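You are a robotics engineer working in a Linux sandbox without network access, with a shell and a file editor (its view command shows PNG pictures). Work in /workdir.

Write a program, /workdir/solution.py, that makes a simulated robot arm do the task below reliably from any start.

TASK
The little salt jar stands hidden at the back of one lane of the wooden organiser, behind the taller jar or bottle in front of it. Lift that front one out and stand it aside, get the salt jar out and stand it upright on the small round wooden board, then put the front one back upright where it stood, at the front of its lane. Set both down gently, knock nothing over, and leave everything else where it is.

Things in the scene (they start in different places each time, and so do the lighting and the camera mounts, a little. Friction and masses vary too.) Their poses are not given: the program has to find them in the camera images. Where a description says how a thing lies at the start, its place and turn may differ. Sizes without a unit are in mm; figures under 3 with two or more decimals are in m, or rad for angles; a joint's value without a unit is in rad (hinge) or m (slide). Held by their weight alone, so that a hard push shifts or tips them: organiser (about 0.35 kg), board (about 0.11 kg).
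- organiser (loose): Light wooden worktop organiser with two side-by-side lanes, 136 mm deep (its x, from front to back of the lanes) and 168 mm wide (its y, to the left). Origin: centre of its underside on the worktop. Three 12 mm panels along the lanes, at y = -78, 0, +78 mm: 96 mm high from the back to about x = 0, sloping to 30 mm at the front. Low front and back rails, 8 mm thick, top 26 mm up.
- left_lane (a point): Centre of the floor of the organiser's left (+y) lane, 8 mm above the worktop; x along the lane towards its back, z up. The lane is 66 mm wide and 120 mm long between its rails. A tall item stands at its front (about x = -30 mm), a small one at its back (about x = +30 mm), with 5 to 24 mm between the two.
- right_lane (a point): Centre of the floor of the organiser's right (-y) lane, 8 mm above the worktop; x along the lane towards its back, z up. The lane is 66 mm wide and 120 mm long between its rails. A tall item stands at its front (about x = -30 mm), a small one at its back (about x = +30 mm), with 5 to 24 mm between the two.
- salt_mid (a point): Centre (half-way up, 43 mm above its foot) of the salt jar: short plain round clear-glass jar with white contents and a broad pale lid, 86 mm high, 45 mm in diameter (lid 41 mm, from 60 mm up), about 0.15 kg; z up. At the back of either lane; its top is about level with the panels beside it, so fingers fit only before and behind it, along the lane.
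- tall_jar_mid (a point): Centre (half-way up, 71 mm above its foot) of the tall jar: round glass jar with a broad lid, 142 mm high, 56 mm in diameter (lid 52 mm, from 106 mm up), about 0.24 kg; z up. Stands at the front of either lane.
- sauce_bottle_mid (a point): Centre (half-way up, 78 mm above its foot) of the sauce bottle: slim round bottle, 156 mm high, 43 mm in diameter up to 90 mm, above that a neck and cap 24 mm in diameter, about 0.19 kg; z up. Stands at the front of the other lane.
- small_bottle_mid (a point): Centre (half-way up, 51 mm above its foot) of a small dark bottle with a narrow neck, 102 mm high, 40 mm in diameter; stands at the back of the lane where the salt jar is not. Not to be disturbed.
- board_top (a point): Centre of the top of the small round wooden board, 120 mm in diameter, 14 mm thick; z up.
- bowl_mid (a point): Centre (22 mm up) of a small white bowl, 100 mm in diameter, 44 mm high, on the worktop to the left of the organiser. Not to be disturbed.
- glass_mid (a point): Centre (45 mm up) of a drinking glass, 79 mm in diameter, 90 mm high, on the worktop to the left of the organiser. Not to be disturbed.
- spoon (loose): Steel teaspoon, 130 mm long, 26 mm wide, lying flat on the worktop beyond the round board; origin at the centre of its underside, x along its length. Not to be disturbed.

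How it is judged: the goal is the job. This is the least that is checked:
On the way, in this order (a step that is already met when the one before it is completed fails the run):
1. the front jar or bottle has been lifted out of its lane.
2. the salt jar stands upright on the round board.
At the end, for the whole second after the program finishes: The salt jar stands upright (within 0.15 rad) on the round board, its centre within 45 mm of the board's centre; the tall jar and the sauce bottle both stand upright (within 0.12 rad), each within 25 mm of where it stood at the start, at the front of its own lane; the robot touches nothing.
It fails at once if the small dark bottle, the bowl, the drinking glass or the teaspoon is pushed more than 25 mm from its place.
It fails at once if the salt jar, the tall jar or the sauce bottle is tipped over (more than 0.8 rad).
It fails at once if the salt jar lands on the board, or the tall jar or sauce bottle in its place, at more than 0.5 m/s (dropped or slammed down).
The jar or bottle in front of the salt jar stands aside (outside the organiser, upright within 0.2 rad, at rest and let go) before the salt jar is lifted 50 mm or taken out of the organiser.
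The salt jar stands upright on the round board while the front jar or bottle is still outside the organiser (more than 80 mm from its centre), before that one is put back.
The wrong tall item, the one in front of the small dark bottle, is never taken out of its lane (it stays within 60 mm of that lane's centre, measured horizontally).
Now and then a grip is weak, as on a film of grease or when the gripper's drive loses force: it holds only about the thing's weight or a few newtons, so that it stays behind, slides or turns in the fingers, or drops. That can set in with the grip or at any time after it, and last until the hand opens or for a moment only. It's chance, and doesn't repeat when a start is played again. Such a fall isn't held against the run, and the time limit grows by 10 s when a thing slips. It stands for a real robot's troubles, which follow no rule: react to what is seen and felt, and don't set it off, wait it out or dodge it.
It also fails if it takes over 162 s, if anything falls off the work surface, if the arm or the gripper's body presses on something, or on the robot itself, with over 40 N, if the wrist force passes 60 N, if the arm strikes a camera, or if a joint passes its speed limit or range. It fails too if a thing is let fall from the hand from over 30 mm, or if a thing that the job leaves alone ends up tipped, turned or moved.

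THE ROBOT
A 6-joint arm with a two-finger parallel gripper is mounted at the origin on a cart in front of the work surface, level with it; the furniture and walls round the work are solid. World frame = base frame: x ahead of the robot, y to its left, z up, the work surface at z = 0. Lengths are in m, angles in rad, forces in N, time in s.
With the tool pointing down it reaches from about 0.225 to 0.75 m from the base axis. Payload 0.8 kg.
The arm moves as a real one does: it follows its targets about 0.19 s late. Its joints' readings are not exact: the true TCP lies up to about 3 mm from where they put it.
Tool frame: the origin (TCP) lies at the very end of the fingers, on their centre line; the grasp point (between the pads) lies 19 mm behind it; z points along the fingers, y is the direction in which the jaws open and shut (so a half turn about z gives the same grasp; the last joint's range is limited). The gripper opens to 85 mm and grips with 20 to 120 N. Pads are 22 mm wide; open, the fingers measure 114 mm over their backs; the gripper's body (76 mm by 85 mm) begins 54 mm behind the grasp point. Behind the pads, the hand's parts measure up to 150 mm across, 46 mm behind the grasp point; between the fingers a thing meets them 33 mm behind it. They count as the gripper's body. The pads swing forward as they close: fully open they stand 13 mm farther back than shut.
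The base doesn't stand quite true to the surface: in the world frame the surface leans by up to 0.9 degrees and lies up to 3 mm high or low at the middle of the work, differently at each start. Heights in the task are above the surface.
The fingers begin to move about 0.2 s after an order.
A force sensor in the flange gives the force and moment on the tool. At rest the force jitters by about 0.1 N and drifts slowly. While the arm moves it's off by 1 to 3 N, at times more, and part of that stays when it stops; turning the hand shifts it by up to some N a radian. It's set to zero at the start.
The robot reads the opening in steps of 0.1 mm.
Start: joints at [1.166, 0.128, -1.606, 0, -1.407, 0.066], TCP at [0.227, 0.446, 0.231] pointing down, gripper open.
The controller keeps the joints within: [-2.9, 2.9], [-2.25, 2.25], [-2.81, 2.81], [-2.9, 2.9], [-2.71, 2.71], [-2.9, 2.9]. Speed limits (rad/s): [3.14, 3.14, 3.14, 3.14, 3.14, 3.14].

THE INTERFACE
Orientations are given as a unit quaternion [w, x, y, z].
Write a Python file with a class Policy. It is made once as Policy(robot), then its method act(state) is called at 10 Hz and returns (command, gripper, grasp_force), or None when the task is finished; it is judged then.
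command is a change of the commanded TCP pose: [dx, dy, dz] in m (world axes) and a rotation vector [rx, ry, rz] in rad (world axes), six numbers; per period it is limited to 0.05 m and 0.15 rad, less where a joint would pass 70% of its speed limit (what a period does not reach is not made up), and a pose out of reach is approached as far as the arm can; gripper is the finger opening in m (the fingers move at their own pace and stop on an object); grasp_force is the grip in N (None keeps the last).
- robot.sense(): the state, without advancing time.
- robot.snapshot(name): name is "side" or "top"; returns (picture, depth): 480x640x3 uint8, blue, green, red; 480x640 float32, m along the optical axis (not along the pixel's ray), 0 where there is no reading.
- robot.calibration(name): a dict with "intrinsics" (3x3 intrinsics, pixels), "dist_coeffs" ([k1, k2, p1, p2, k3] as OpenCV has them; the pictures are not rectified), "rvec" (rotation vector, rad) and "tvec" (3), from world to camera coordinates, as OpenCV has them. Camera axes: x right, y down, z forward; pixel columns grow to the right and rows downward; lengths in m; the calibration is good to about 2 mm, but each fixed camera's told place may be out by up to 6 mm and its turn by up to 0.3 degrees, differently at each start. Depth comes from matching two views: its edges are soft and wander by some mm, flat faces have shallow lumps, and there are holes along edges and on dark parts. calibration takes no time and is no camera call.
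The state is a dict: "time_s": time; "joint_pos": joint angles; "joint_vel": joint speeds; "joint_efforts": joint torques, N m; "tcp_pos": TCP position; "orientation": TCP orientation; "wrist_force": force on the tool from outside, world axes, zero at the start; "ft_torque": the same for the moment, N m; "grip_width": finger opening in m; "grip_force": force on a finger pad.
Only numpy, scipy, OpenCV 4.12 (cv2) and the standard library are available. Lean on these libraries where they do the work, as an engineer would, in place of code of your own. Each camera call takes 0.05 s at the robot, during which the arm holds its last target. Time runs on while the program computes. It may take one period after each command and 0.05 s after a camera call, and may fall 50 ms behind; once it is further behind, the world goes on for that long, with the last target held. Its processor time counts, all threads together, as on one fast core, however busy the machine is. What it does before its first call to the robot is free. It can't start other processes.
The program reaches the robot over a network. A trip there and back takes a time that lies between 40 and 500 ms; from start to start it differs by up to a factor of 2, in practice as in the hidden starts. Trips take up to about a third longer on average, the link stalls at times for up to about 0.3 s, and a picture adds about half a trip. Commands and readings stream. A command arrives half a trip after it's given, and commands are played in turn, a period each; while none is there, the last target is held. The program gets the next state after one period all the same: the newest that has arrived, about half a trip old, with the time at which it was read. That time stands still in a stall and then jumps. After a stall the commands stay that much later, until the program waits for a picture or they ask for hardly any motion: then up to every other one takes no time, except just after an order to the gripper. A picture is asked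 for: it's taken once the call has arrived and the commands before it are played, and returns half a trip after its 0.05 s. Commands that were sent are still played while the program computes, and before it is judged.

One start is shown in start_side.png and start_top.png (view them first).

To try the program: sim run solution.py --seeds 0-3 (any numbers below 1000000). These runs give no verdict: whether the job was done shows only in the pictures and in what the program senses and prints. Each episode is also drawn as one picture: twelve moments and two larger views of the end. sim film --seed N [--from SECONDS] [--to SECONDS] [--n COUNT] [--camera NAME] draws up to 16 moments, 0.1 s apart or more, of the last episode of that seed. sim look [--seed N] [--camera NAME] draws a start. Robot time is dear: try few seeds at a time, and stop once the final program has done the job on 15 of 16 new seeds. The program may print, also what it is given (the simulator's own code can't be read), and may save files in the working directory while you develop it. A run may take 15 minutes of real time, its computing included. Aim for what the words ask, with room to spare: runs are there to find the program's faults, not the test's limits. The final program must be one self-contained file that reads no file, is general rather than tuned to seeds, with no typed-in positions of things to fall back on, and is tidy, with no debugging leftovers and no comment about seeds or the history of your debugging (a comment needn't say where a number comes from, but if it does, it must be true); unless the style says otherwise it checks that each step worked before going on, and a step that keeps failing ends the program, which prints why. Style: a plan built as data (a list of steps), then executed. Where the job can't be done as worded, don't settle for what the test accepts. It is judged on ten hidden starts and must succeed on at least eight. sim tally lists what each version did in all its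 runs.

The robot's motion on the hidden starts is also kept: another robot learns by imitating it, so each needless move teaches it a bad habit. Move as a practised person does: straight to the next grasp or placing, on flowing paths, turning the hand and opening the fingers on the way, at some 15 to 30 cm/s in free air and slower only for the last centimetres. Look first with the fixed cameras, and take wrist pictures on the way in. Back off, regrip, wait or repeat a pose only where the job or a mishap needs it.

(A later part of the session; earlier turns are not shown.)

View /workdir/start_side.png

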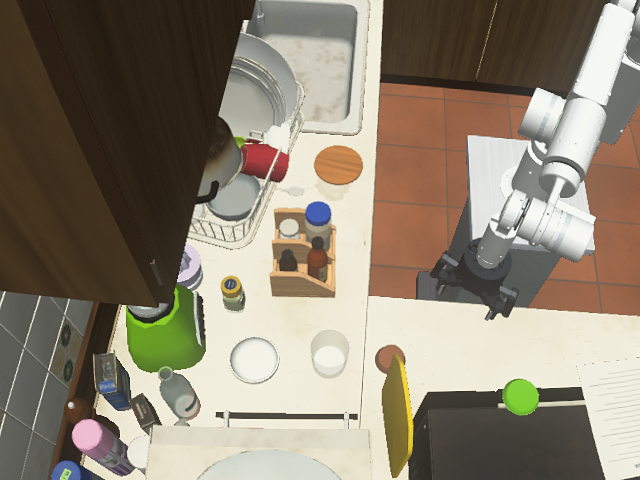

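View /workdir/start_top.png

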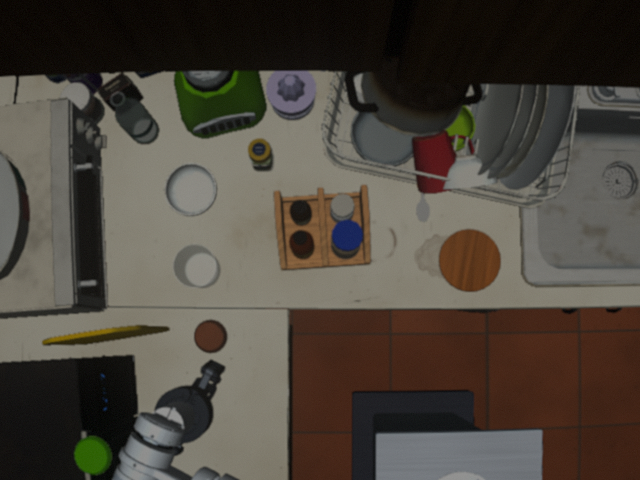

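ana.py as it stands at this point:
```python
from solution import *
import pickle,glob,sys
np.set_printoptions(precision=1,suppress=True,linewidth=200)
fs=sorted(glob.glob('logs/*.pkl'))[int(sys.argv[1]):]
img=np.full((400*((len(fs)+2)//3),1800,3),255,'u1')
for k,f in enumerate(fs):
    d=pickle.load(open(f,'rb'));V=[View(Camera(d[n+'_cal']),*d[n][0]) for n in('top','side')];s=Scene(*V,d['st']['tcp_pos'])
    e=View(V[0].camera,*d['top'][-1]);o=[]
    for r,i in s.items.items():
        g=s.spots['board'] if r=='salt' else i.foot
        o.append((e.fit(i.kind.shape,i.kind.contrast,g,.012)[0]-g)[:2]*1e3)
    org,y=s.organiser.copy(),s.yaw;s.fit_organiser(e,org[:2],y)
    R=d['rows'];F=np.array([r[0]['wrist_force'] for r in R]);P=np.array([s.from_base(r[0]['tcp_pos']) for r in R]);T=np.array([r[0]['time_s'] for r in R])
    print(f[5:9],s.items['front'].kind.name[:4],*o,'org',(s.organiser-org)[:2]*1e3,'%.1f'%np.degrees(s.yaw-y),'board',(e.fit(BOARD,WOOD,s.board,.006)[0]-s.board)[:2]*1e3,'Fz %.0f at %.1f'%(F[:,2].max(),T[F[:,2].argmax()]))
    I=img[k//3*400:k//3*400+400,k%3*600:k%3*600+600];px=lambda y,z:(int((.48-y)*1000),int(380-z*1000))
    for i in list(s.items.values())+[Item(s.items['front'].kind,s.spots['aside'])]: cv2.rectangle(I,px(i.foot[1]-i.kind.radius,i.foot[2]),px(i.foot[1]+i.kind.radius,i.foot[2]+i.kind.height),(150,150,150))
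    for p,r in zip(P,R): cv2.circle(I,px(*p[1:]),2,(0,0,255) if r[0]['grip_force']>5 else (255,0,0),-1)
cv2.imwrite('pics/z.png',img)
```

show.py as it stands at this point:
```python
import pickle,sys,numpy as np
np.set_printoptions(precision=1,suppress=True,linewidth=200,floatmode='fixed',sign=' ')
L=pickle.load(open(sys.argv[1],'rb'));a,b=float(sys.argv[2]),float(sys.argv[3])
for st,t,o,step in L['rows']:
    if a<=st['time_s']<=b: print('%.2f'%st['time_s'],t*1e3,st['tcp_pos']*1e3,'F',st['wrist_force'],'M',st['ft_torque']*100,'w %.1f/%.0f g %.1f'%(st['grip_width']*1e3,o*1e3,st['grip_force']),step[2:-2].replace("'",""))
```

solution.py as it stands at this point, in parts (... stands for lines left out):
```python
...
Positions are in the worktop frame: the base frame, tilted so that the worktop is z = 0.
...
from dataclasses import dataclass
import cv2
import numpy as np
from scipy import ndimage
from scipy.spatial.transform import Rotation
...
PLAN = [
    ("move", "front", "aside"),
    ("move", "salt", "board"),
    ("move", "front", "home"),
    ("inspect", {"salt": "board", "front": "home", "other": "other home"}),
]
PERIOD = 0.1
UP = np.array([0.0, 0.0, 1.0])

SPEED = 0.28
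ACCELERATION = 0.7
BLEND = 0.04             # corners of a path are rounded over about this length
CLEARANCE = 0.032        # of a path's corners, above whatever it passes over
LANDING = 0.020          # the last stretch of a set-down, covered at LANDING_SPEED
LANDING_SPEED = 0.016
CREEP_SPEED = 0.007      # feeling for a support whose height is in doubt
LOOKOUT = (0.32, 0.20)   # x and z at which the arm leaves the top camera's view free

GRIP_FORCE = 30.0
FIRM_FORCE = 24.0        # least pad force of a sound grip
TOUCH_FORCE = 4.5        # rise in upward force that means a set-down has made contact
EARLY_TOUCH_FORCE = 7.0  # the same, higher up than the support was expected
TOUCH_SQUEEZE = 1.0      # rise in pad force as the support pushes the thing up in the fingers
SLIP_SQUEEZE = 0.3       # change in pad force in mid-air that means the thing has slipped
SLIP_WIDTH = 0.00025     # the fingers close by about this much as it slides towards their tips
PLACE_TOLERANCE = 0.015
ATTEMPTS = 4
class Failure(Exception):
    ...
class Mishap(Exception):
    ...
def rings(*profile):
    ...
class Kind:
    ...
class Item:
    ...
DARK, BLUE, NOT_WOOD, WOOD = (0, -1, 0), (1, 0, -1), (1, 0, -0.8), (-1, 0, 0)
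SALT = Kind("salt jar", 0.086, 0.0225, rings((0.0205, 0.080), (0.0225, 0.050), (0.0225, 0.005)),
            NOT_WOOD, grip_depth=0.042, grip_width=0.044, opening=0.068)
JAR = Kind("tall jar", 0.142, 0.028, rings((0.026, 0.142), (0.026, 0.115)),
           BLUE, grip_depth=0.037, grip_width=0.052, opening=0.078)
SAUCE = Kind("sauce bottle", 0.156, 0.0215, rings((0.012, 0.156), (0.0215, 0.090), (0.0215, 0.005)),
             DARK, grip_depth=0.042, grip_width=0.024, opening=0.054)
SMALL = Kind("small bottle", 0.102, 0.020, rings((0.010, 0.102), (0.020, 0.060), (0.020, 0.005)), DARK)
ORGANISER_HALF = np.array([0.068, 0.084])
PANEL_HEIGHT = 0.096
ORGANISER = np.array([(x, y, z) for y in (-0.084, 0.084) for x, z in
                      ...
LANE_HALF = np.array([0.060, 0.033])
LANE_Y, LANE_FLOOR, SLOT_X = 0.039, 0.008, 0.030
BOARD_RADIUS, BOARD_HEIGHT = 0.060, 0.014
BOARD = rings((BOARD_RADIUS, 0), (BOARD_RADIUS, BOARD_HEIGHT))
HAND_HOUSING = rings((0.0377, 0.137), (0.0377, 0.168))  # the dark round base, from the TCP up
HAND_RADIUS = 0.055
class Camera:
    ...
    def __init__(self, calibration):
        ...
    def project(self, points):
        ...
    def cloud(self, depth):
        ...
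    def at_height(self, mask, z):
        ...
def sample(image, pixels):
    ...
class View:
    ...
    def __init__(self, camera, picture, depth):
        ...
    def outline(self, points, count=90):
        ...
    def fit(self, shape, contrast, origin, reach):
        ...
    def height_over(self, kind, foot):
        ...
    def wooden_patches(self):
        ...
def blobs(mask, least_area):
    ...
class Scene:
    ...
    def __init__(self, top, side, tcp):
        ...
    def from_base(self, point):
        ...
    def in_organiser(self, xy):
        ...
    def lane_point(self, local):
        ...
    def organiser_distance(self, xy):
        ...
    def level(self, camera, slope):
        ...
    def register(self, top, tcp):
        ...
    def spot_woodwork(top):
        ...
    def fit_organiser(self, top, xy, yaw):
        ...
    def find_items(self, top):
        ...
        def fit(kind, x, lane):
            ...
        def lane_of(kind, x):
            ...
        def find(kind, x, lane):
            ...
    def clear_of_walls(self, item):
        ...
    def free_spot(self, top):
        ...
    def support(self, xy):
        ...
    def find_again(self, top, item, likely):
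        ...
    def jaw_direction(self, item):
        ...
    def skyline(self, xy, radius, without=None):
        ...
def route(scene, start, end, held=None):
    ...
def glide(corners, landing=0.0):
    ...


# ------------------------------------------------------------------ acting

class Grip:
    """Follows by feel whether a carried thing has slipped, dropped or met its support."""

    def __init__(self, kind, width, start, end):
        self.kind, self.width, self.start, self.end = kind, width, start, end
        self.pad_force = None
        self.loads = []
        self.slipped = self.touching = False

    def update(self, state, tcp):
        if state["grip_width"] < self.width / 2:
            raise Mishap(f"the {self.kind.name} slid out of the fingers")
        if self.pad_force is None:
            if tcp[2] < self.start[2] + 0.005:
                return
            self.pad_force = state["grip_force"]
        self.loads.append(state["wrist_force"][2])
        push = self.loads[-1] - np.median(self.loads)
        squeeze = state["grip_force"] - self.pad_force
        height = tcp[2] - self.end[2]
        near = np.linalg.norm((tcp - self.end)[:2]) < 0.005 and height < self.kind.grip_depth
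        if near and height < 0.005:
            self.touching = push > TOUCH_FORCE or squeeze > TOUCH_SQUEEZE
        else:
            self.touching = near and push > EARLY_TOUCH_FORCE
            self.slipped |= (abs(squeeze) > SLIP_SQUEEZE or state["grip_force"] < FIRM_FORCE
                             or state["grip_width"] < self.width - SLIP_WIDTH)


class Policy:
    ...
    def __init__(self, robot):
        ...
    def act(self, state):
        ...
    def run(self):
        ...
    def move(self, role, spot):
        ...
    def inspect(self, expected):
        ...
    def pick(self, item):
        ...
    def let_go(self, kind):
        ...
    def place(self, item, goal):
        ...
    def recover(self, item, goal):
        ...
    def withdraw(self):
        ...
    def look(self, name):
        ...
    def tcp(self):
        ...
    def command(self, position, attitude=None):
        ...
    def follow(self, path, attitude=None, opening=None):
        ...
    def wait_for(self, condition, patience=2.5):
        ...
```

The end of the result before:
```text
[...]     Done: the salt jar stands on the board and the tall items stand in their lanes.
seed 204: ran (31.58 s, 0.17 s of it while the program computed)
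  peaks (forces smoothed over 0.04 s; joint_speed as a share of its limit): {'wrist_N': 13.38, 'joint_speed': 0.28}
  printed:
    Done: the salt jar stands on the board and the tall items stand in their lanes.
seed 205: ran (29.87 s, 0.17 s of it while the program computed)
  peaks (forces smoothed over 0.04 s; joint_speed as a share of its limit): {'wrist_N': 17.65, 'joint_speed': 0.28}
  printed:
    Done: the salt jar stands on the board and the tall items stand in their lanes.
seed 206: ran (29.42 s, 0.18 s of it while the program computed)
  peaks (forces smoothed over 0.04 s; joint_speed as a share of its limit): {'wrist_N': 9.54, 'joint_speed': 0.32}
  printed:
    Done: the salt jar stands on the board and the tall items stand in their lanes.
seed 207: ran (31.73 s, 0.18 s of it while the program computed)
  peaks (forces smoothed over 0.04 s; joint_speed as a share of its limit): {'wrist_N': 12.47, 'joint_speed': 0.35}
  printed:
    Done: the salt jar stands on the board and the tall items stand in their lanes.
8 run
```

```bash
cd /workdir; sim run solution.py --seeds 208-215 | grep -v "printed"; sim tally | tail -3; ls pics | grep -E "_2[01][0-9]"
```

```text
seed 208: ran (31.34 s, 0.18 s of it while the program computed)
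  peaks (forces smoothed over 0.04 s; joint_speed as a share of its limit): {'wrist_N': 16.57, 'joint_speed': 0.34}
    Done: the salt jar stands on the board and the tall items stand in their lanes.
seed 209: ran (31.19 s, 0.18 s of it while the program computed)
  peaks (forces smoothed over 0.04 s; joint_speed as a share of its limit): {'wrist_N': 10.69, 'joint_speed': 0.32}
    Done: the salt jar stands on the board and the tall items stand in their lanes.
seed 210: ran (32.42 s, 0.17 s of it while the program computed)
  peaks (forces smoothed over 0.04 s; joint_speed as a share of its limit): {'wrist_N': 11.36, 'joint_speed': 0.37}
    Done: the salt jar stands on the board and the tall items stand in their lanes.
seed 211: ran (32.63 s, 0.23 s of it while the program computed)
  peaks (forces smoothed over 0.04 s; joint_speed as a share of its limit): {'wrist_N': 12.51, 'joint_speed': 0.36}
    Done: the salt jar stands on the board and the tall items stand in their lanes.
seed 212: ran (30.74 s, 0.14 s of it while the program computed)
  peaks (forces smoothed over 0.04 s; joint_speed as a share of its limit): {'wrist_N': 12.96, 'joint_speed': 0.34}
    Done: the salt jar stands on the board and the tall items stand in their lanes.
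seed 213: ran (29.33 s, 0.19 s of it while the program computed)
  peaks (forces smoothed over 0.04 s; joint_speed as a share of its limit): {'wrist_N': 12.4, 'joint_speed': 0.32}
    Done: the salt jar stands on the board and the tall items stand in their lanes.
seed 214: ran (36.69 s, 0.18 s of it while the program computed)
  peaks (forces smoothed over 0.04 s; joint_speed as a share of its limit): {'wrist_N': 31.49, 'joint_speed': 0.46}
    Done: the salt jar stands on the board and the tall items stand in their lanes.
seed 215: ran (31.7 s, 0.17 s of it while the program computed)
  peaks (forces smoothed over 0.04 s; joint_speed as a share of its limit): {'wrist_N': 14.23, 'joint_speed': 0.3}
    Done: the salt jar stands on the board and the tall items stand in their lanes.
seed 208 drawn, picture: /workdir/pics/film_82_208.png
seed 209 drawn, picture: /workdir/pics/film_82_209.png
seed 210 drawn, picture: /workdir/pics/film_82_210.png
seed 211 drawn, picture: /workdir/pics/film_82_211.png
seed 212 drawn, picture: /workdir/pics/film_82_212.png
seed 213 drawn, picture: /workdir/pics/film_82_213.png
seed 214 drawn, picture: /workdir/pics/film_82_214.png
seed 215 drawn, picture: /workdir/pics/film_82_215.png
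8 run
version 7, dev.py: 2 runs, on seeds 24,26; peak wrist force 12 N, highest fall 0 mm, largest shift of a thing to be left alone 115 mm
version 8, dev.py: 2 runs, on seeds 24,26; peak wrist force 51 N, highest fall 0 mm, largest shift of a thing to be left alone 11 mm
version 9, solution.py as it stands: 16 runs, on seeds 200-215; peak wrist force 32 N, highest fall 0 mm, largest shift of a thing to be left alone 9 mm
film_74_200.png
film_74_201.png
film_74_202.png
film_74_203.png
film_74_204.png
film_74_205.png
film_74_206.png
film_74_207.png
film_82_208.png
film_82_209.png
film_82_210.png
film_82_211.png
film_82_212.png
film_82_213.png
film_82_214.png
film_82_215.png
```

```bash
cd /workdir; python3 - <<'E'
import cv2,glob,numpy as np
I=[cv2.resize(cv2.imread(f)[675+110:675+350,600+200:600+400],None,fx=1.9,fy=1.9,interpolation=cv2.INTER_CUBIC) for f in sorted(glob.glob('pics/film_*_2[01][0-9].png'))]
cv2.imwrite('pics/z.png',np.vstack([np.hstack(I[i:i+4]) for i in range(0,16,4)]))
E
sim film --seed 214 --from 3 --to 35 --n 16
```

View /workdir/pics/z.png

View /workdir/pics/film_82_214.png

```text
picture: /workdir/pics/part_1_214.png
```

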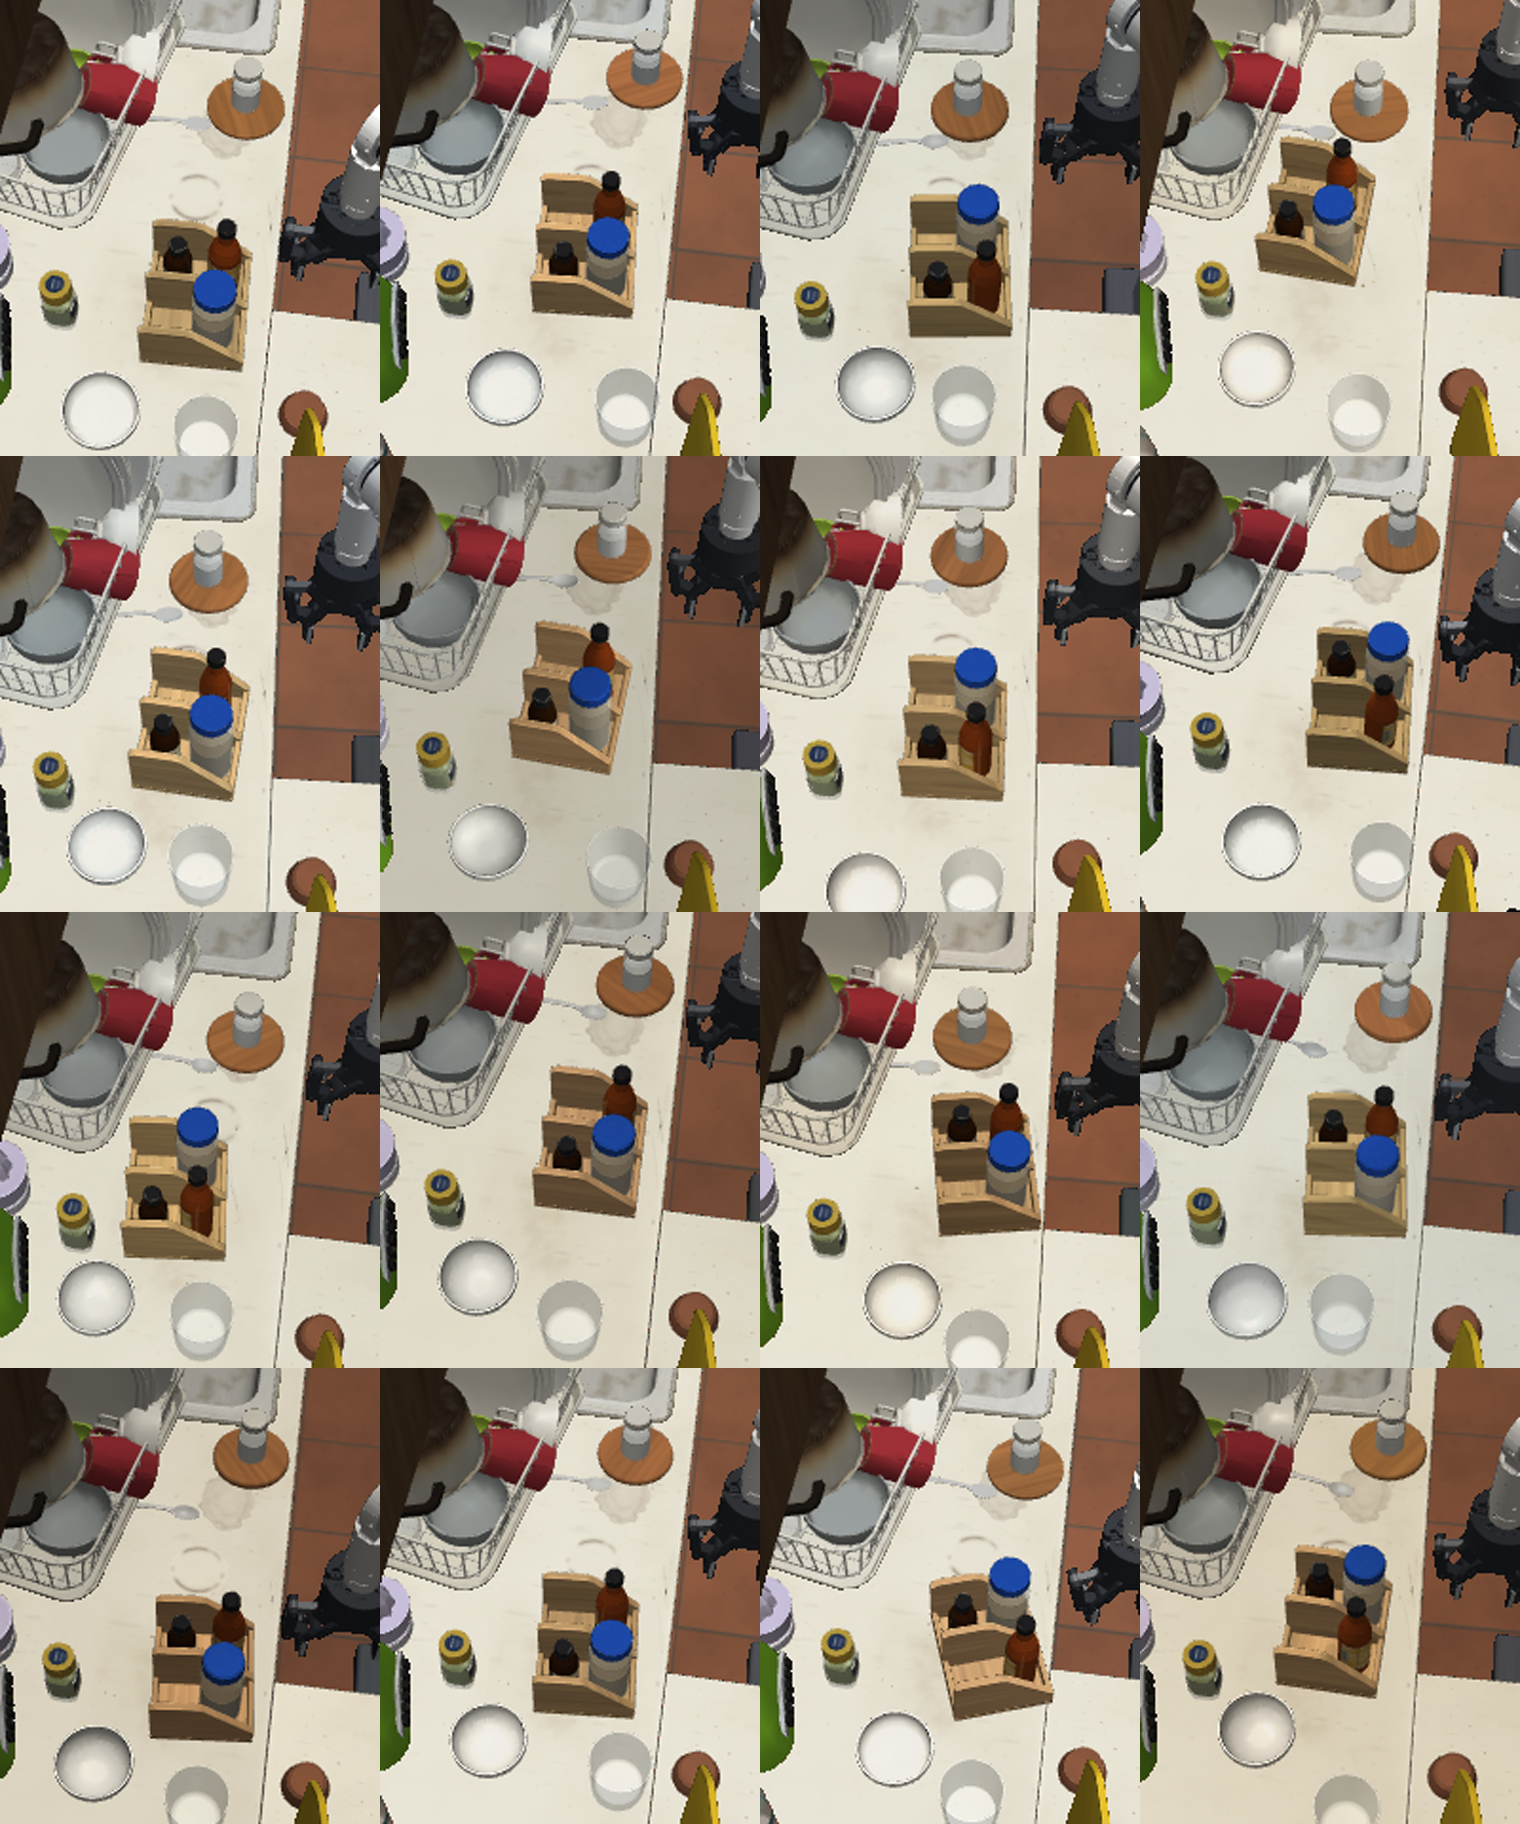

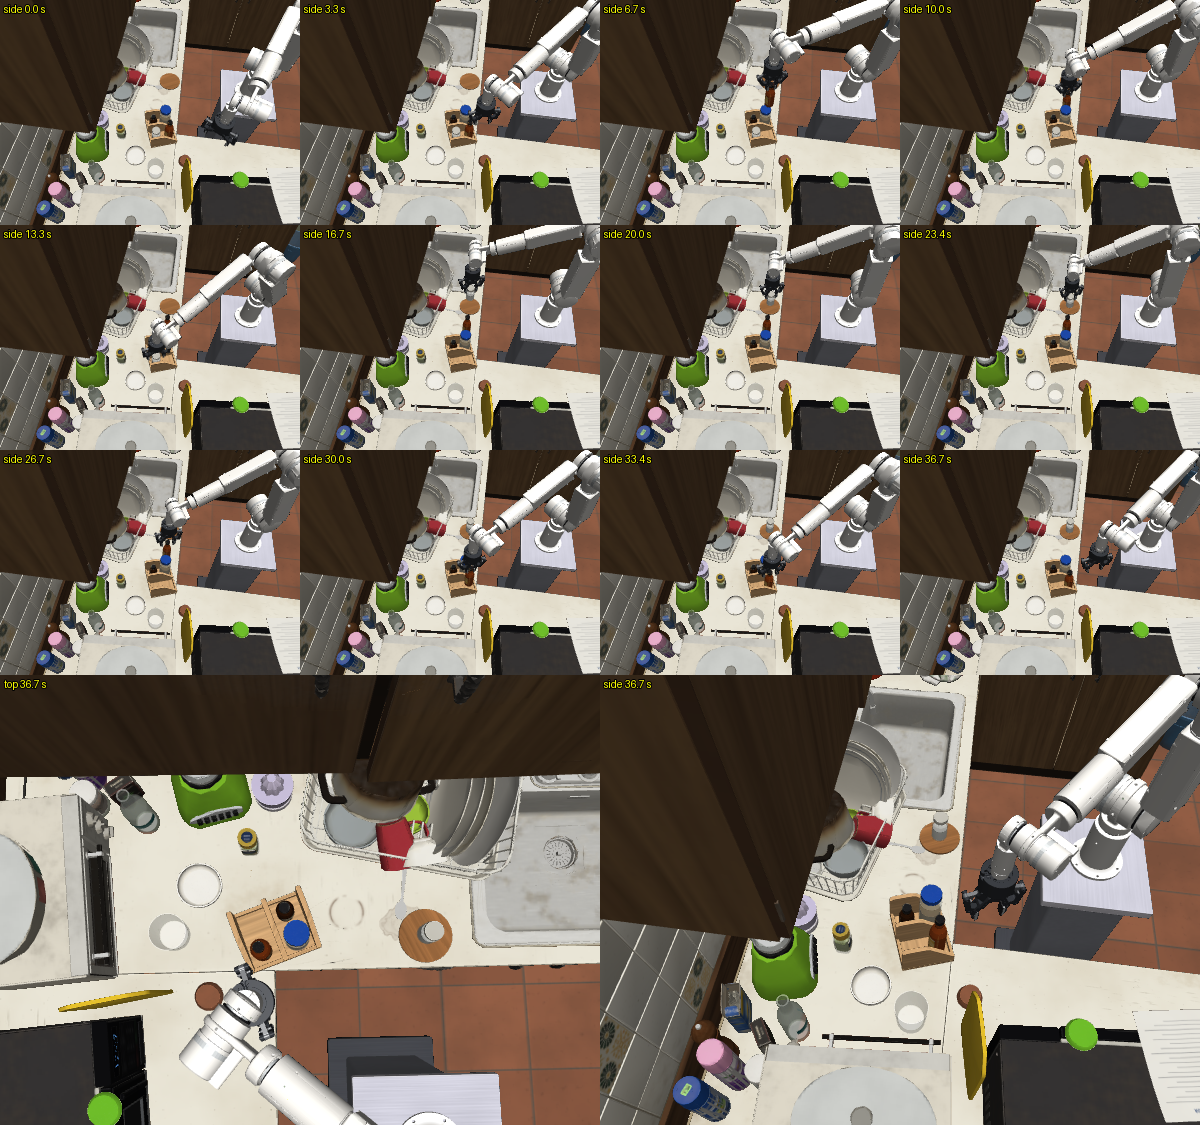

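```bash
cd /workdir; cat solution.py devtail.py > dev.py; sim run dev.py --seeds 214 | grep -v drawn; python3 clr.py 25; python3 ana.py 25; python3 -m pyflakes solution.py 2>&1 | head; awk 'length>115' solution.py; sed -n '/^class Policy/,$p' solution.py
```

```text
seed 214: ran (36.68 s, 0.13 s of it while the program computed)
  peaks (forces smoothed over 0.04 s; joint_speed as a share of its limit): {'wrist_N': 31.43, 'joint_speed': 0.46}
  printed:
    Done: the salt jar stands on the board and the tall items stand in their lanes.
    LOG logs/r025_2644.pkl
1 run
r025 sauc {'f-front': 14, 'f-org': 10, 'f-other': 27, 'f-salt': 10, 'f-small': 36, 'h0-items': 15, 'h0-org': 9, 'h1-items': 20, 'h1-org': 6, 'h2-items': 14, 'h2-org': 8}
r025 sauc [ 2.7 -2.7] [0.9 0.6] [0. 0.] [0. 0.] org [0.  0.6] -0.5 board [-0.3 -0. ] Fz 30 at 23.7
class Policy:
    """Executes PLAN. The steps are generators that yield one command per period."""

    def __init__(self, robot):
        self.robot = robot
        self.program = self.run()

    def act(self, state):
        self.state = state
        try:
            return next(self.program, None)
        except Failure as failure:
            print(f"Stopped: {failure}")
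            return None

    def run(self):
        self.cameras = {name: Camera(self.robot.calibration(name)) for name in ("top", "side")}
        self.scene = Scene(self.look("top"), self.look("side"), self.state["tcp_pos"])
        self.target = self.tcp()
        self.attitude = self.scene.tilt.inv() * Rotation.from_quat(self.state["orientation"], scalar_first=True)
        self.opening = self.state["grip_width"]
        for name, *arguments in PLAN:
            yield from getattr(self, name)(*arguments)
        print("Done: the salt jar stands on the board and the tall items stand in their lanes.")

    # Steps

    def move(self, role, spot):
        """Stand an item on a spot, taking it up again from wherever a mishap leaves it."""
        item, goal = self.scene.items[role], self.scene.spots[spot]
        for _ in range(ATTEMPTS):
            try:
                yield from self.pick(item)
                yield from self.place(item, goal)
                return
            except Mishap as mishap:
                print(f"Looking again: {mishap}")
                yield from self.recover(item, goal)
                if np.linalg.norm(item.foot - goal) < PLACE_TOLERANCE:
                    return
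        raise Failure(f"the {item.kind.name} did not get to '{spot}' in {ATTEMPTS} tries")

    def inspect(self, expected):
        """Draw back and see that each item stands on its spot."""
        yield from self.withdraw()
        top = self.look("top")
        for role, spot in expected.items():
            item, goal = self.scene.items[role], self.scene.spots[spot]
            miss = np.linalg.norm(self.scene.find_again(top, item, [goal]) - goal)
            if miss > PLACE_TOLERANCE + 0.003:
                raise Failure(f"the {item.kind.name} stands {miss * 1000:.0f} mm from '{spot}'")

    # Parts of steps

    def pick(self, item):
        """Grip an item from above, and grip it afresh if the grip feels weak."""
        kind = item.kind
        grasp = item.foot + (kind.height - kind.grip_depth) * UP
        jaws = self.scene.jaw_direction(item)
        attitude = Rotation.from_matrix(np.column_stack([np.cross(UP, jaws), jaws, -UP]))
        yield from self.follow(glide(route(self.scene, self.target, grasp)), attitude, kind.opening)
        for _ in range(ATTEMPTS):
            self.opening = 0.0
            yield from self.wait_for(lambda: self.state["grip_width"] < kind.grip_width + 0.005)
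            firm = yield from self.wait_for(lambda: self.state["grip_force"] > FIRM_FORCE, patience=0.7)
            if abs(self.state["grip_width"] - kind.grip_width) > 0.006:
                raise Mishap(f"the fingers missed the {kind.name}")
            if firm:
                return
            print(f"Gripping again: the grip on the {kind.name} is weak")
            yield from self.let_go(kind)
        raise Failure(f"the grip on the {kind.name} stays weak")

    def let_go(self, kind):
        """Open the fingers and wait until they are off the item."""
        self.opening = kind.opening
        if not (yield from self.wait_for(lambda: self.state["grip_width"] > kind.grip_width + 0.006)):
            raise Failure(f"the fingers do not let go of the {kind.name}")

    def place(self, item, goal):
        """Carry the held item to the goal, lower it until it is felt to stand, and let go."""
        kind = item.kind
        end = goal + self.target - item.foot
        grip = Grip(kind, self.state["grip_width"], self.target, end)
        # A thing that has slipped may hang lower, so it is carried higher and lowered by feel.
        slack = 0.0
        for position in glide(route(self.scene, self.target, end - 0.0005 * UP, item), LANDING):
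            grip.update(self.state, self.tcp())
            if grip.touching:
                break
            if grip.slipped or not item.square:
                slack = min(slack + 0.008, kind.grip_depth - 0.012)
            yield self.command(position + slack * UP)
        while not grip.touching and self.target[2] > end[2] - 0.008:
            arrived = self.tcp()[2] < end[2] + 0.0005
            yield self.command(self.target - (CREEP_SPEED * PERIOD if slack or arrived else 0.0001) * UP)
            grip.update(self.state, self.tcp())

        level = self.tcp()[2]
        self.opening = kind.opening
        yield self.command(np.r_[self.target[:2], level - 0.0005])
        yield from self.let_go(kind)
        item.foot = goal.copy()
        if not grip.touching or abs(level - end[2]) > 0.005 or not item.square:
            raise Mishap(f"the {kind.name} may not have landed square")

    def recover(self, item, goal):
        """Let go, draw back and find the item, and the woodwork it may have shifted."""
        scene = self.scene
        self.opening = item.kind.opening
        yield from self.withdraw()
        top = self.look("top")
        home = scene.in_organiser(scene.spots["home"][:2])
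        scene.fit_organiser(top, scene.organiser[:2], scene.yaw)
        scene.board, _ = top.fit(BOARD, WOOD, scene.board, 0.021)
        scene.spots["home"][:] = scene.lane_point(home)
        scene.spots["board"][:] = scene.board + BOARD_HEIGHT * UP
        lane = [scene.lane_point([x, home[1]]) for x in (-SLOT_X, 0, SLOT_X)]
        foot = scene.find_again(top, item, [item.foot, goal, *lane])
        item.square = np.linalg.norm(foot - item.foot) < 0.006 or foot[2] == 0
        item.foot = foot

    def withdraw(self):
        """Rise clear of everything and pull back out of the top camera's view."""
        x, z = LOOKOUT
        over = np.r_[self.target[:2], max(self.target[2], z)]
        yield from self.follow(glide([self.target, over, np.r_[min(over[0], x), over[1:]]]))

    # Primitives

    def look(self, name):
        return View(self.cameras[name], *self.robot.snapshot(name))

    def tcp(self):
        return self.scene.from_base(self.state["tcp_pos"])

    def command(self, position, attitude=None):
        attitude = self.attitude if attitude is None else attitude
        change = self.scene.tilt.apply([position - self.target, (attitude * self.attitude.inv()).as_rotvec()])
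        self.target, self.attitude = position, attitude
        return change.ravel(), self.opening, GRIP_FORCE

    def follow(self, path, attitude=None, opening=None):
        """Follow a path, turning the hand and setting the fingers on the way."""
        first = self.attitude
        turn = np.zeros(3) if attitude is None else (attitude * first.inv()).as_rotvec()
        for i, position in enumerate(path, 1):
            share = min(1.0, i / (0.6 * len(path)))
            if opening is not None and share > 0.65:
                self.opening = opening
            yield self.command(position, Rotation.from_rotvec(turn * share ** 2 * (3 - 2 * share)) * first)

    def wait_for(self, condition, patience=2.5):
        """Hold still until the condition is met; returns whether it was."""
        for _ in range(round(patience / PERIOD)):
            if condition():
                return True
            yield self.command(self.target)
        return False
```

```bash
cd /workdir; python3 show.py logs/r025_2644.pkl 13.4 17 | cut -c1-150
```

```text
13.44 [ 487.0  363.2   52.0] [ 487.0  363.2   56.0] F [ 0.9 -5.0  0.7] M [-12.4  -1.8   0.1] w 63.3/0 g 0.0 
13.57 [ 487.0  363.2   55.6] [ 487.1  363.2   55.5] F [ 1.1 -5.7 14.2] M [-18.4   6.8   0.5] w 43.8/0 g 24.0 
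13.68 [ 487.0  363.2   61.0] [ 487.2  363.3   55.7] F [ 0.4 -5.6  6.3] M [-21.9  13.0  -0.5] w 43.5/0 g 31.5 
13.78 [ 487.0  363.2   68.9] [ 487.2  363.3   55.7] F [ 0.4 -5.9  6.2] M [-20.2  13.8  -1.0] w 43.5/0 g 31.5 
13.84 [ 487.0  363.2   80.6] [ 487.2  363.3   55.7] F [ 0.1 -5.9  6.7] M [-21.1  13.1  -0.3] w 43.5/0 g 31.5 
13.89 [ 487.0  363.2   98.0] [ 487.2  363.3   55.7] F [ 0.1 -5.6  6.3] M [-21.5  13.2  -0.3] w 43.5/0 g 31.5 
13.99 [ 487.0  363.2  122.0] [ 487.2  363.3   55.7] F [ 0.3 -5.8  6.7] M [-21.2  13.5  -0.6] w 43.5/0 g 31.5 
14.07 [ 487.0  362.7  149.5] [ 487.2  363.3   55.7] F [ 0.3 -5.7  6.4] M [-21.2  13.4  -0.8] w 43.5/0 g 31.5 
14.18 [ 486.3  355.4  175.8] [ 487.2  363.3   55.7] F [ 0.3 -5.6  6.4] M [-21.6  13.2  -0.3] w 43.5/0 g 31.5 
14.33 [ 484.9  340.0  198.5] [ 487.2  363.3   55.7] F [ 0.8 -5.0  3.6] M [-13.3  -1.3  -0.4] w 43.5/0 g 31.4 
14.43 [ 483.0  319.8  216.7] [ 486.3  362.5   56.3] F [ 0.9 -5.1 -2.3] M [-14.0  -1.1  -0.1] w 43.5/0 g 30.9 
14.53 [ 480.7  294.7  234.5] [ 485.6  362.0   60.2] F [ 0.4 -5.2 -1.2] M [-14.3  -1.1   0.1] w 43.5/0 g 30.9 
14.57 [ 478.1  267.4  244.8] [ 485.7  362.1   62.4] F [ 0.2 -4.1 -1.7] M [-12.4  -0.8  -0.2] w 43.5/0 g 30.9 
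14.78 [ 475.6  240.1  254.4] [ 486.4  362.6   85.3] F [-0.1 -5.8 -2.0] M [-14.1   0.8  -0.3] w 43.5/0 g 30.9 
14.87 [ 473.0  212.7  261.5] [ 486.4  362.7  101.3] F [ 1.0 -4.7 -1.9] M [-12.5  -1.9   0.4] w 43.5/0 g 30.9 
14.97 [ 470.5  185.3  262.0] [ 486.3  362.6  123.5] F [ 1.4 -4.2 -3.0] M [-11.1  -4.0  -0.1] w 43.5/0 g 30.9 
15.08 [ 467.9  158.0  262.0] [ 485.9  359.7  152.8] F [ 0.1 -5.6 -0.8] M [-6.9 -1.1  0.1] w 43.5/0 g 30.9 
15.18 [ 465.4  130.7  259.9] [ 485.0  351.0  177.3] F [ 1.9 -5.6 -1.2] M [-8.1 -2.5 -0.1] w 43.5/0 g 30.9 
15.28 [ 463.1  106.1  248.9] [ 484.1  337.9  197.9] F [ 1.3 -4.6 -1.6] M [-7.4 -1.6  0.8] w 43.5/0 g 30.9 
15.38 [ 461.2   85.9  230.4] [ 482.7  318.3  217.9] F [ 1.9 -5.9 -1.5] M [-9.1 -2.3  0.2] w 43.5/0 g 30.9 
15.47 [ 459.5   66.7  210.9] [ 480.7  294.5  233.9] F [ 1.0 -4.6 -1.5] M [-10.7  -2.5   0.3] w 43.5/0 g 30.9 
15.57 [ 457.7   47.4  191.3] [ 478.3  268.3  246.1] F [ 1.7 -4.8 -1.2] M [-12.2  -2.0   0.1] w 43.5/0 g 30.9 
15.61 [ 455.9   28.2  171.8] [ 477.5  259.3  249.6] F [ 1.5 -4.8 -1.1] M [-12.6  -1.2   0.3] w 43.5/0 g 30.9 
15.71 [ 454.2    9.9  153.3] [ 475.0  232.2  258.0] F [ 0.9 -4.4 -1.0] M [-12.1  -0.4  -0.2] w 43.5/0 g 30.9 
15.88 [453.0  -2.8 138.4] [ 470.6  184.2  263.7] F [ 1.8 -5.1 -0.9] M [-11.7  -3.3   0.1] w 43.5/0 g 30.9 
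15.98 [452.4  -9.1 126.8] [ 467.7  156.7  263.2] F [-0.3 -4.7 -1.4] M [-15.7   0.8  -0.0] w 43.5/0 g 30.9 
16.00 [452.1 -12.1 118.9] [ 467.3  152.3  262.8] F [ 0.2 -4.5 -0.8] M [-13.3  -0.7   0.6] w 43.5/0 g 30.9 
16.10 [452.0 -13.5 113.6] [ 465.3  126.7  256.9] F [ 1.4 -4.7 -0.9] M [-15.6  -0.8  -0.3] w 43.5/0 g 30.9 
16.22 [451.9 -14.2 110.2] [ 463.0  100.2  241.8] F [ 1.9 -5.5 -1.3] M [-16.0  -2.8   0.8] w 43.5/0 g 30.9 
16.32 [451.9 -14.6 107.9] [ 460.9   80.7  225.6] F [-0.6 -6.5 -1.3] M [-15.3   0.4  -0.2] w 43.5/0 g 30.9 
16.43 [451.9 -14.8 106.3] [ 459.4   61.7  207.5] F [ 1.2 -4.9 -1.6] M [-10.6  -4.5   0.4] w 43.5/0 g 30.9 
16.52 [451.9 -15.0 104.8] [ 458.0   43.4  189.7] F [-0.1 -5.1 -1.0] M [-14.3  -0.7  -0.3] w 43.5/0 g 30.9 
16.68 [451.8 -15.1 103.2] [ 455.7   17.2  162.5] F [ 0.1 -6.6 -2.8] M [-18.0  -1.3  -0.2] w 43.5/0 g 30.9 
16.77 [451.8 -15.3 101.6] [ 454.3    5.0  148.0] F [ 0.9 -5.8 -2.5] M [-19.4  -1.3   0.8] w 43.5/0 g 30.9 
16.82 [451.8 -15.4 100.1] [453.7  -0.8 140.1] F [-0.2 -6.0 -2.1] M [-17.4  -0.3   0.1] w 43.5/0 g 30.9 
16.93 [451.8 -15.4  98.5] [452.9  -7.3 128.7] F [ 0.4 -6.1 -1.8] M [-17.0  -0.3   0.2] w 43.5/0 g 30.9
```

```bash
cd /workdir; python3 - <<'E'
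s=open('solution.py').read()
def rep(a,b):
    global s
    assert s.count(a)==1,a
    s=s.replace(a,b)
rep('''    def __init__(self, kind, width, start, end):
        self.kind, self.width, self.start, self.end = kind, width, start, end
        self.pad_force = None
''','''    def __init__(self, kind, state, start, end):
        self.kind, self.start, self.end = kind, start, end
        self.settled_at = state["time_s"] + 0.25
        self.width = state["grip_width"]
        self.pad_force = None
''')
rep('''        if state["grip_width"] < self.width / 2:
            raise Mishap(f"the {self.kind.name} slid out of the fingers")
''','''        if state["grip_width"] < self.kind.grip_width / 2:
            raise Mishap(f"the {self.kind.name} slid out of the fingers")
        if state["time_s"] < self.settled_at:
            self.width = state["grip_width"]
''')
rep('''        end = goal + self.target - item.foot
        grip = Grip(kind, self.state["grip_width"], self.target, end)
''','''        start = np.r_[self.target[:2], self.tcp()[2]]
        end = goal + start - item.foot
        grip = Grip(kind, self.state, start, end)
''')
rep("end - 0.0005 * UP, item)","end - SEATING * UP, item)")
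rep("self.target[2] > end[2] - 0.008:","self.target[2] > end[2] - 0.009:")
rep("arrived = self.tcp()[2] < end[2] + 0.0005","arrived = self.tcp()[2] < end[2]")
rep("CREEP_SPEED = 0.007","SEATING = 0.001          # a set-down aims this far below the support, so that contact is felt\nCREEP_SPEED = 0.007")
rep('''        self.attitude = self.scene.tilt.inv() * Rotation.from_quat(self.state["orientation"], scalar_first=True)
''','''        attitude = Rotation.from_quat(self.state["orientation"], scalar_first=True)
        self.attitude = self.scene.tilt.inv() * attitude
''')
rep('''    def command(self, position, attitude=None):
''','''    def command(self, position, attitude=None):
        """The command that takes the target to a pose in the worktop frame."""
''')
open('solution.py','w').write(s)
E
sim run solution.py --seeds 214,300-306 | grep -vE "printed|drawn"
```

```text
seed 214: ran (33.73 s, 0.16 s of it while the program computed)
  peaks (forces smoothed over 0.04 s; joint_speed as a share of its limit): {'wrist_N': 19.02, 'joint_speed': 0.46}
    Done: the salt jar stands on the board and the tall items stand in their lanes.
seed 300: ran (32.68 s, 0.17 s of it while the program computed)
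  peaks (forces smoothed over 0.04 s; joint_speed as a share of its limit): {'wrist_N': 9.64, 'joint_speed': 0.26}
    Done: the salt jar stands on the board and the tall items stand in their lanes.
seed 301: ran (31.12 s, 0.17 s of it while the program computed)
  peaks (forces smoothed over 0.04 s; joint_speed as a share of its limit): {'wrist_N': 12.23, 'joint_speed': 0.4}
    Done: the salt jar stands on the board and the tall items stand in their lanes.
seed 302: ran (31.41 s, 0.19 s of it while the program computed)
  peaks (forces smoothed over 0.04 s; joint_speed as a share of its limit): {'wrist_N': 11.2, 'joint_speed': 0.3}
    Done: the salt jar stands on the board and the tall items stand in their lanes.
seed 303: ran (32.83 s, 0.17 s of it while the program computed)
  peaks (forces smoothed over 0.04 s; joint_speed as a share of its limit): {'wrist_N': 17.69, 'joint_speed': 0.3}
    Done: the salt jar stands on the board and the tall items stand in their lanes.
seed 304: ran (30.32 s, 0.17 s of it while the program computed)
  peaks (forces smoothed over 0.04 s; joint_speed as a share of its limit): {'wrist_N': 11.14, 'joint_speed': 0.38}
    Done: the salt jar stands on the board and the tall items stand in their lanes.
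seed 305: ran (31.11 s, 0.19 s of it while the program computed)
  peaks (forces smoothed over 0.04 s; joint_speed as a share of its limit): {'wrist_N': 8.94, 'joint_speed': 0.38}
    Done: the salt jar stands on the board and the tall items stand in their lanes.
seed 306: ran (32.61 s, 0.16 s of it while the program computed)
  peaks (forces smoothed over 0.04 s; joint_speed as a share of its limit): {'wrist_N': 11.49, 'joint_speed': 0.4}
    Done: the salt jar stands on the board and the tall items stand in their lanes.
8 run
```

```bash
cd /workdir; sim run solution.py --seeds 307-315 | grep -vE "printed|drawn"; sim tally | tail -1; python3 - <<'E'
import cv2,glob,numpy as np
fs=sorted(glob.glob('pics/film_*_3[01][0-9].png'),key=lambda f:f[-7:])
I=[cv2.resize(cv2.imread(f)[675+110:675+350,600+200:600+400],None,fx=1.6,fy=1.6,interpolation=cv2.INTER_CUBIC) for f in fs]
cv2.imwrite('pics/z.png',np.vstack([np.hstack(I[i:i+4]) for i in range(0,16,4)]))
E
grep -nE "print\(|open\(|seed" solution.py
```

View /workdir/pics/z.png

```text
seed 307: ran (33.53 s, 0.19 s of it while the program computed)
  peaks (forces smoothed over 0.04 s; joint_speed as a share of its limit): {'wrist_N': 14.4, 'joint_speed': 0.34}
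    Done: the salt jar stands on the board and the tall items stand in their lanes.
seed 308: ran (33.44 s, 0.17 s of it while the program computed)
  peaks (forces smoothed over 0.04 s; joint_speed as a share of its limit): {'wrist_N': 13.12, 'joint_speed': 0.31}
    Done: the salt jar stands on the board and the tall items stand in their lanes.
seed 309: ran (32.95 s, 0.18 s of it while the program computed)
  peaks (forces smoothed over 0.04 s; joint_speed as a share of its limit): {'wrist_N': 10.8, 'joint_speed': 0.36}
    Done: the salt jar stands on the board and the tall items stand in their lanes.
seed 310: ran (30.93 s, 0.2 s of it while the program computed)
  peaks (forces smoothed over 0.04 s; joint_speed as a share of its limit): {'wrist_N': 16.22, 'joint_speed': 0.27}
    Done: the salt jar stands on the board and the tall items stand in their lanes.
seed 311: ran (32.53 s, 0.16 s of it while the program computed)
  peaks (forces smoothed over 0.04 s; joint_speed as a share of its limit): {'wrist_N': 12.68, 'joint_speed': 0.34}
    Done: the salt jar stands on the board and the tall items stand in their lanes.
seed 312: ran (31.06 s, 0.14 s of it while the program computed)
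  peaks (forces smoothed over 0.04 s; joint_speed as a share of its limit): {'wrist_N': 12.66, 'joint_speed': 0.33}
    Done: the salt jar stands on the board and the tall items stand in their lanes.
seed 313: ran (30.97 s, 0.16 s of it while the program computed)
  peaks (forces smoothed over 0.04 s; joint_speed as a share of its limit): {'wrist_N': 11.94, 'joint_speed': 0.35}
    Done: the salt jar stands on the board and the tall items stand in their lanes.
seed 314: ran (34.07 s, 0.17 s of it while the program computed)
  peaks (forces smoothed over 0.04 s; joint_speed as a share of its limit): {'wrist_N': 20.71, 'joint_speed': 0.28}
    Done: the salt jar stands on the board and the tall items stand in their lanes.
seed 315: ran (33.25 s, 0.13 s of it while the program computed)
  peaks (forces smoothed over 0.04 s; joint_speed as a share of its limit): {'wrist_N': 12.0, 'joint_speed': 0.35}
    Done: the salt jar stands on the board and the tall items stand in their lanes.
9 run
version 11, solution.py as it stands: 17 runs, on seeds 214,300-315; peak wrist force 21 N, highest fall 0 mm, largest shift of a thing to be left alone 8 mm
470:            print(f"Stopped: {failure}")
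482:        print("Done: the salt jar stands on the board and the tall items stand in their lanes.")
495:                print(f"Looking again: {mishap}")
528:            print(f"Gripping again: the grip on the {kind.name} is weak")
```

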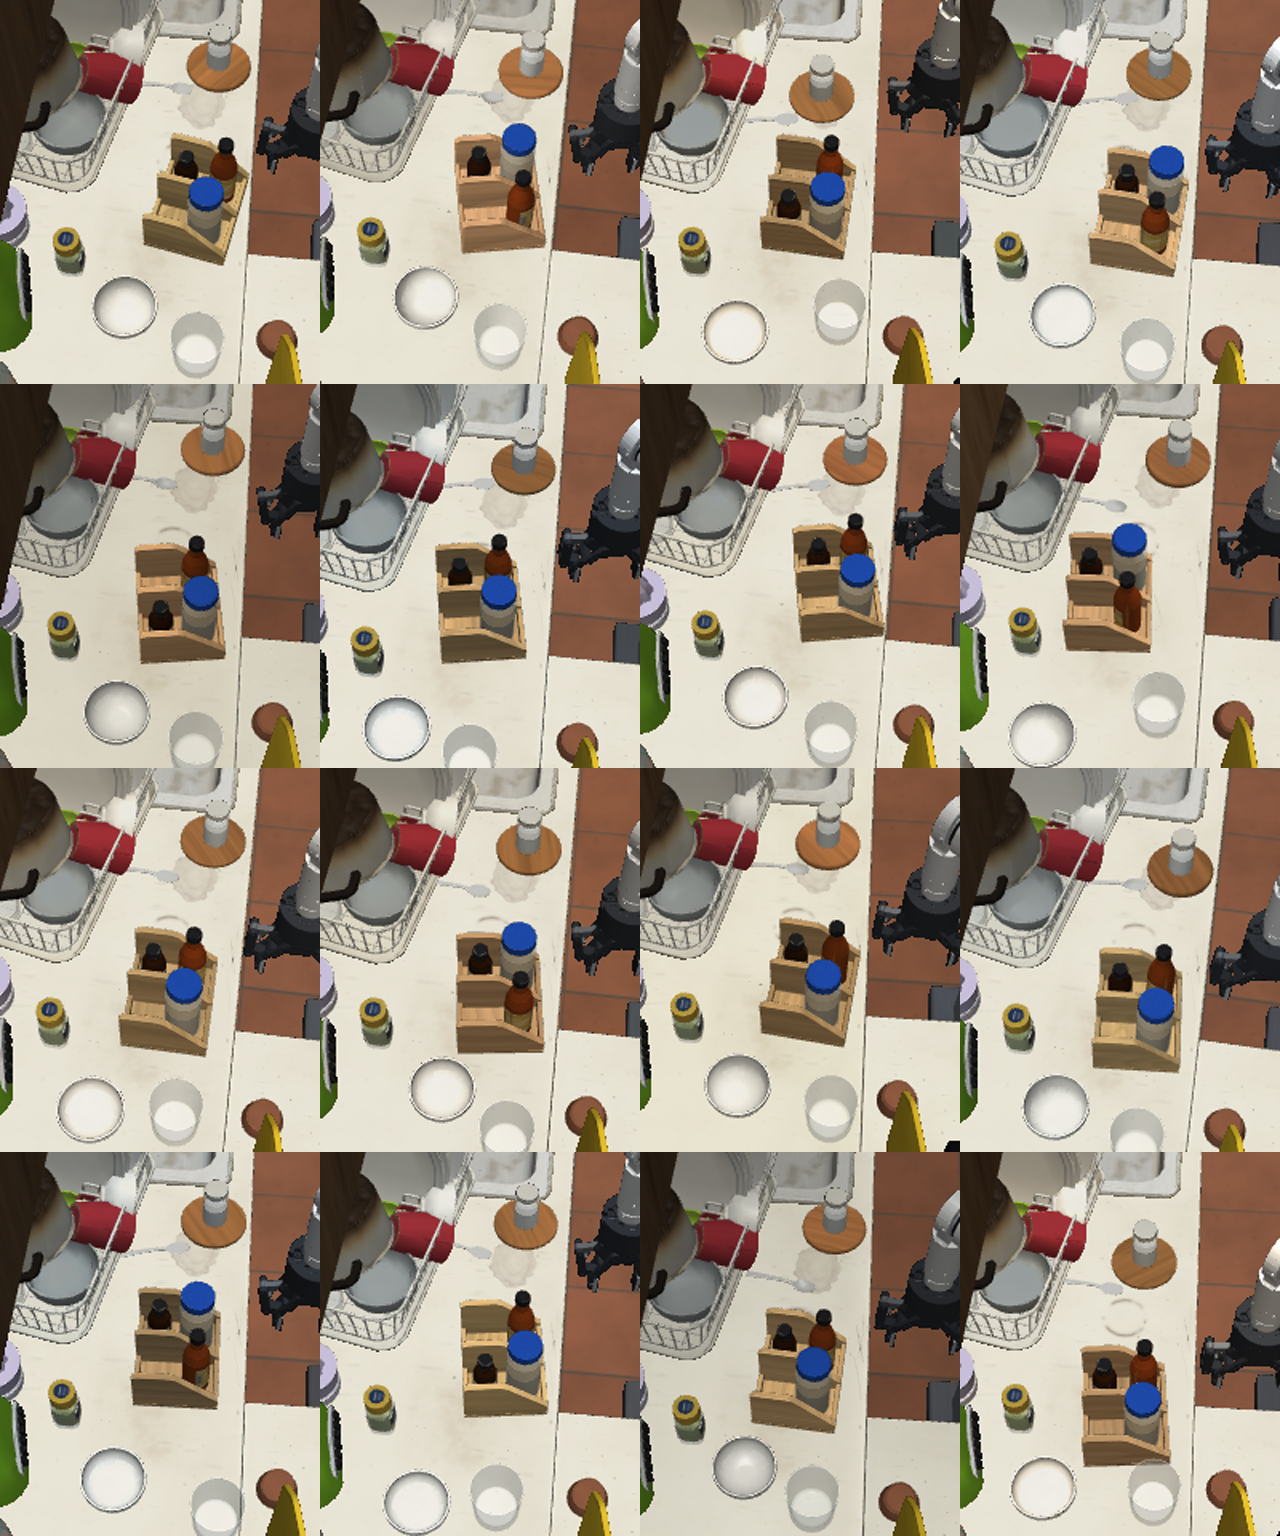

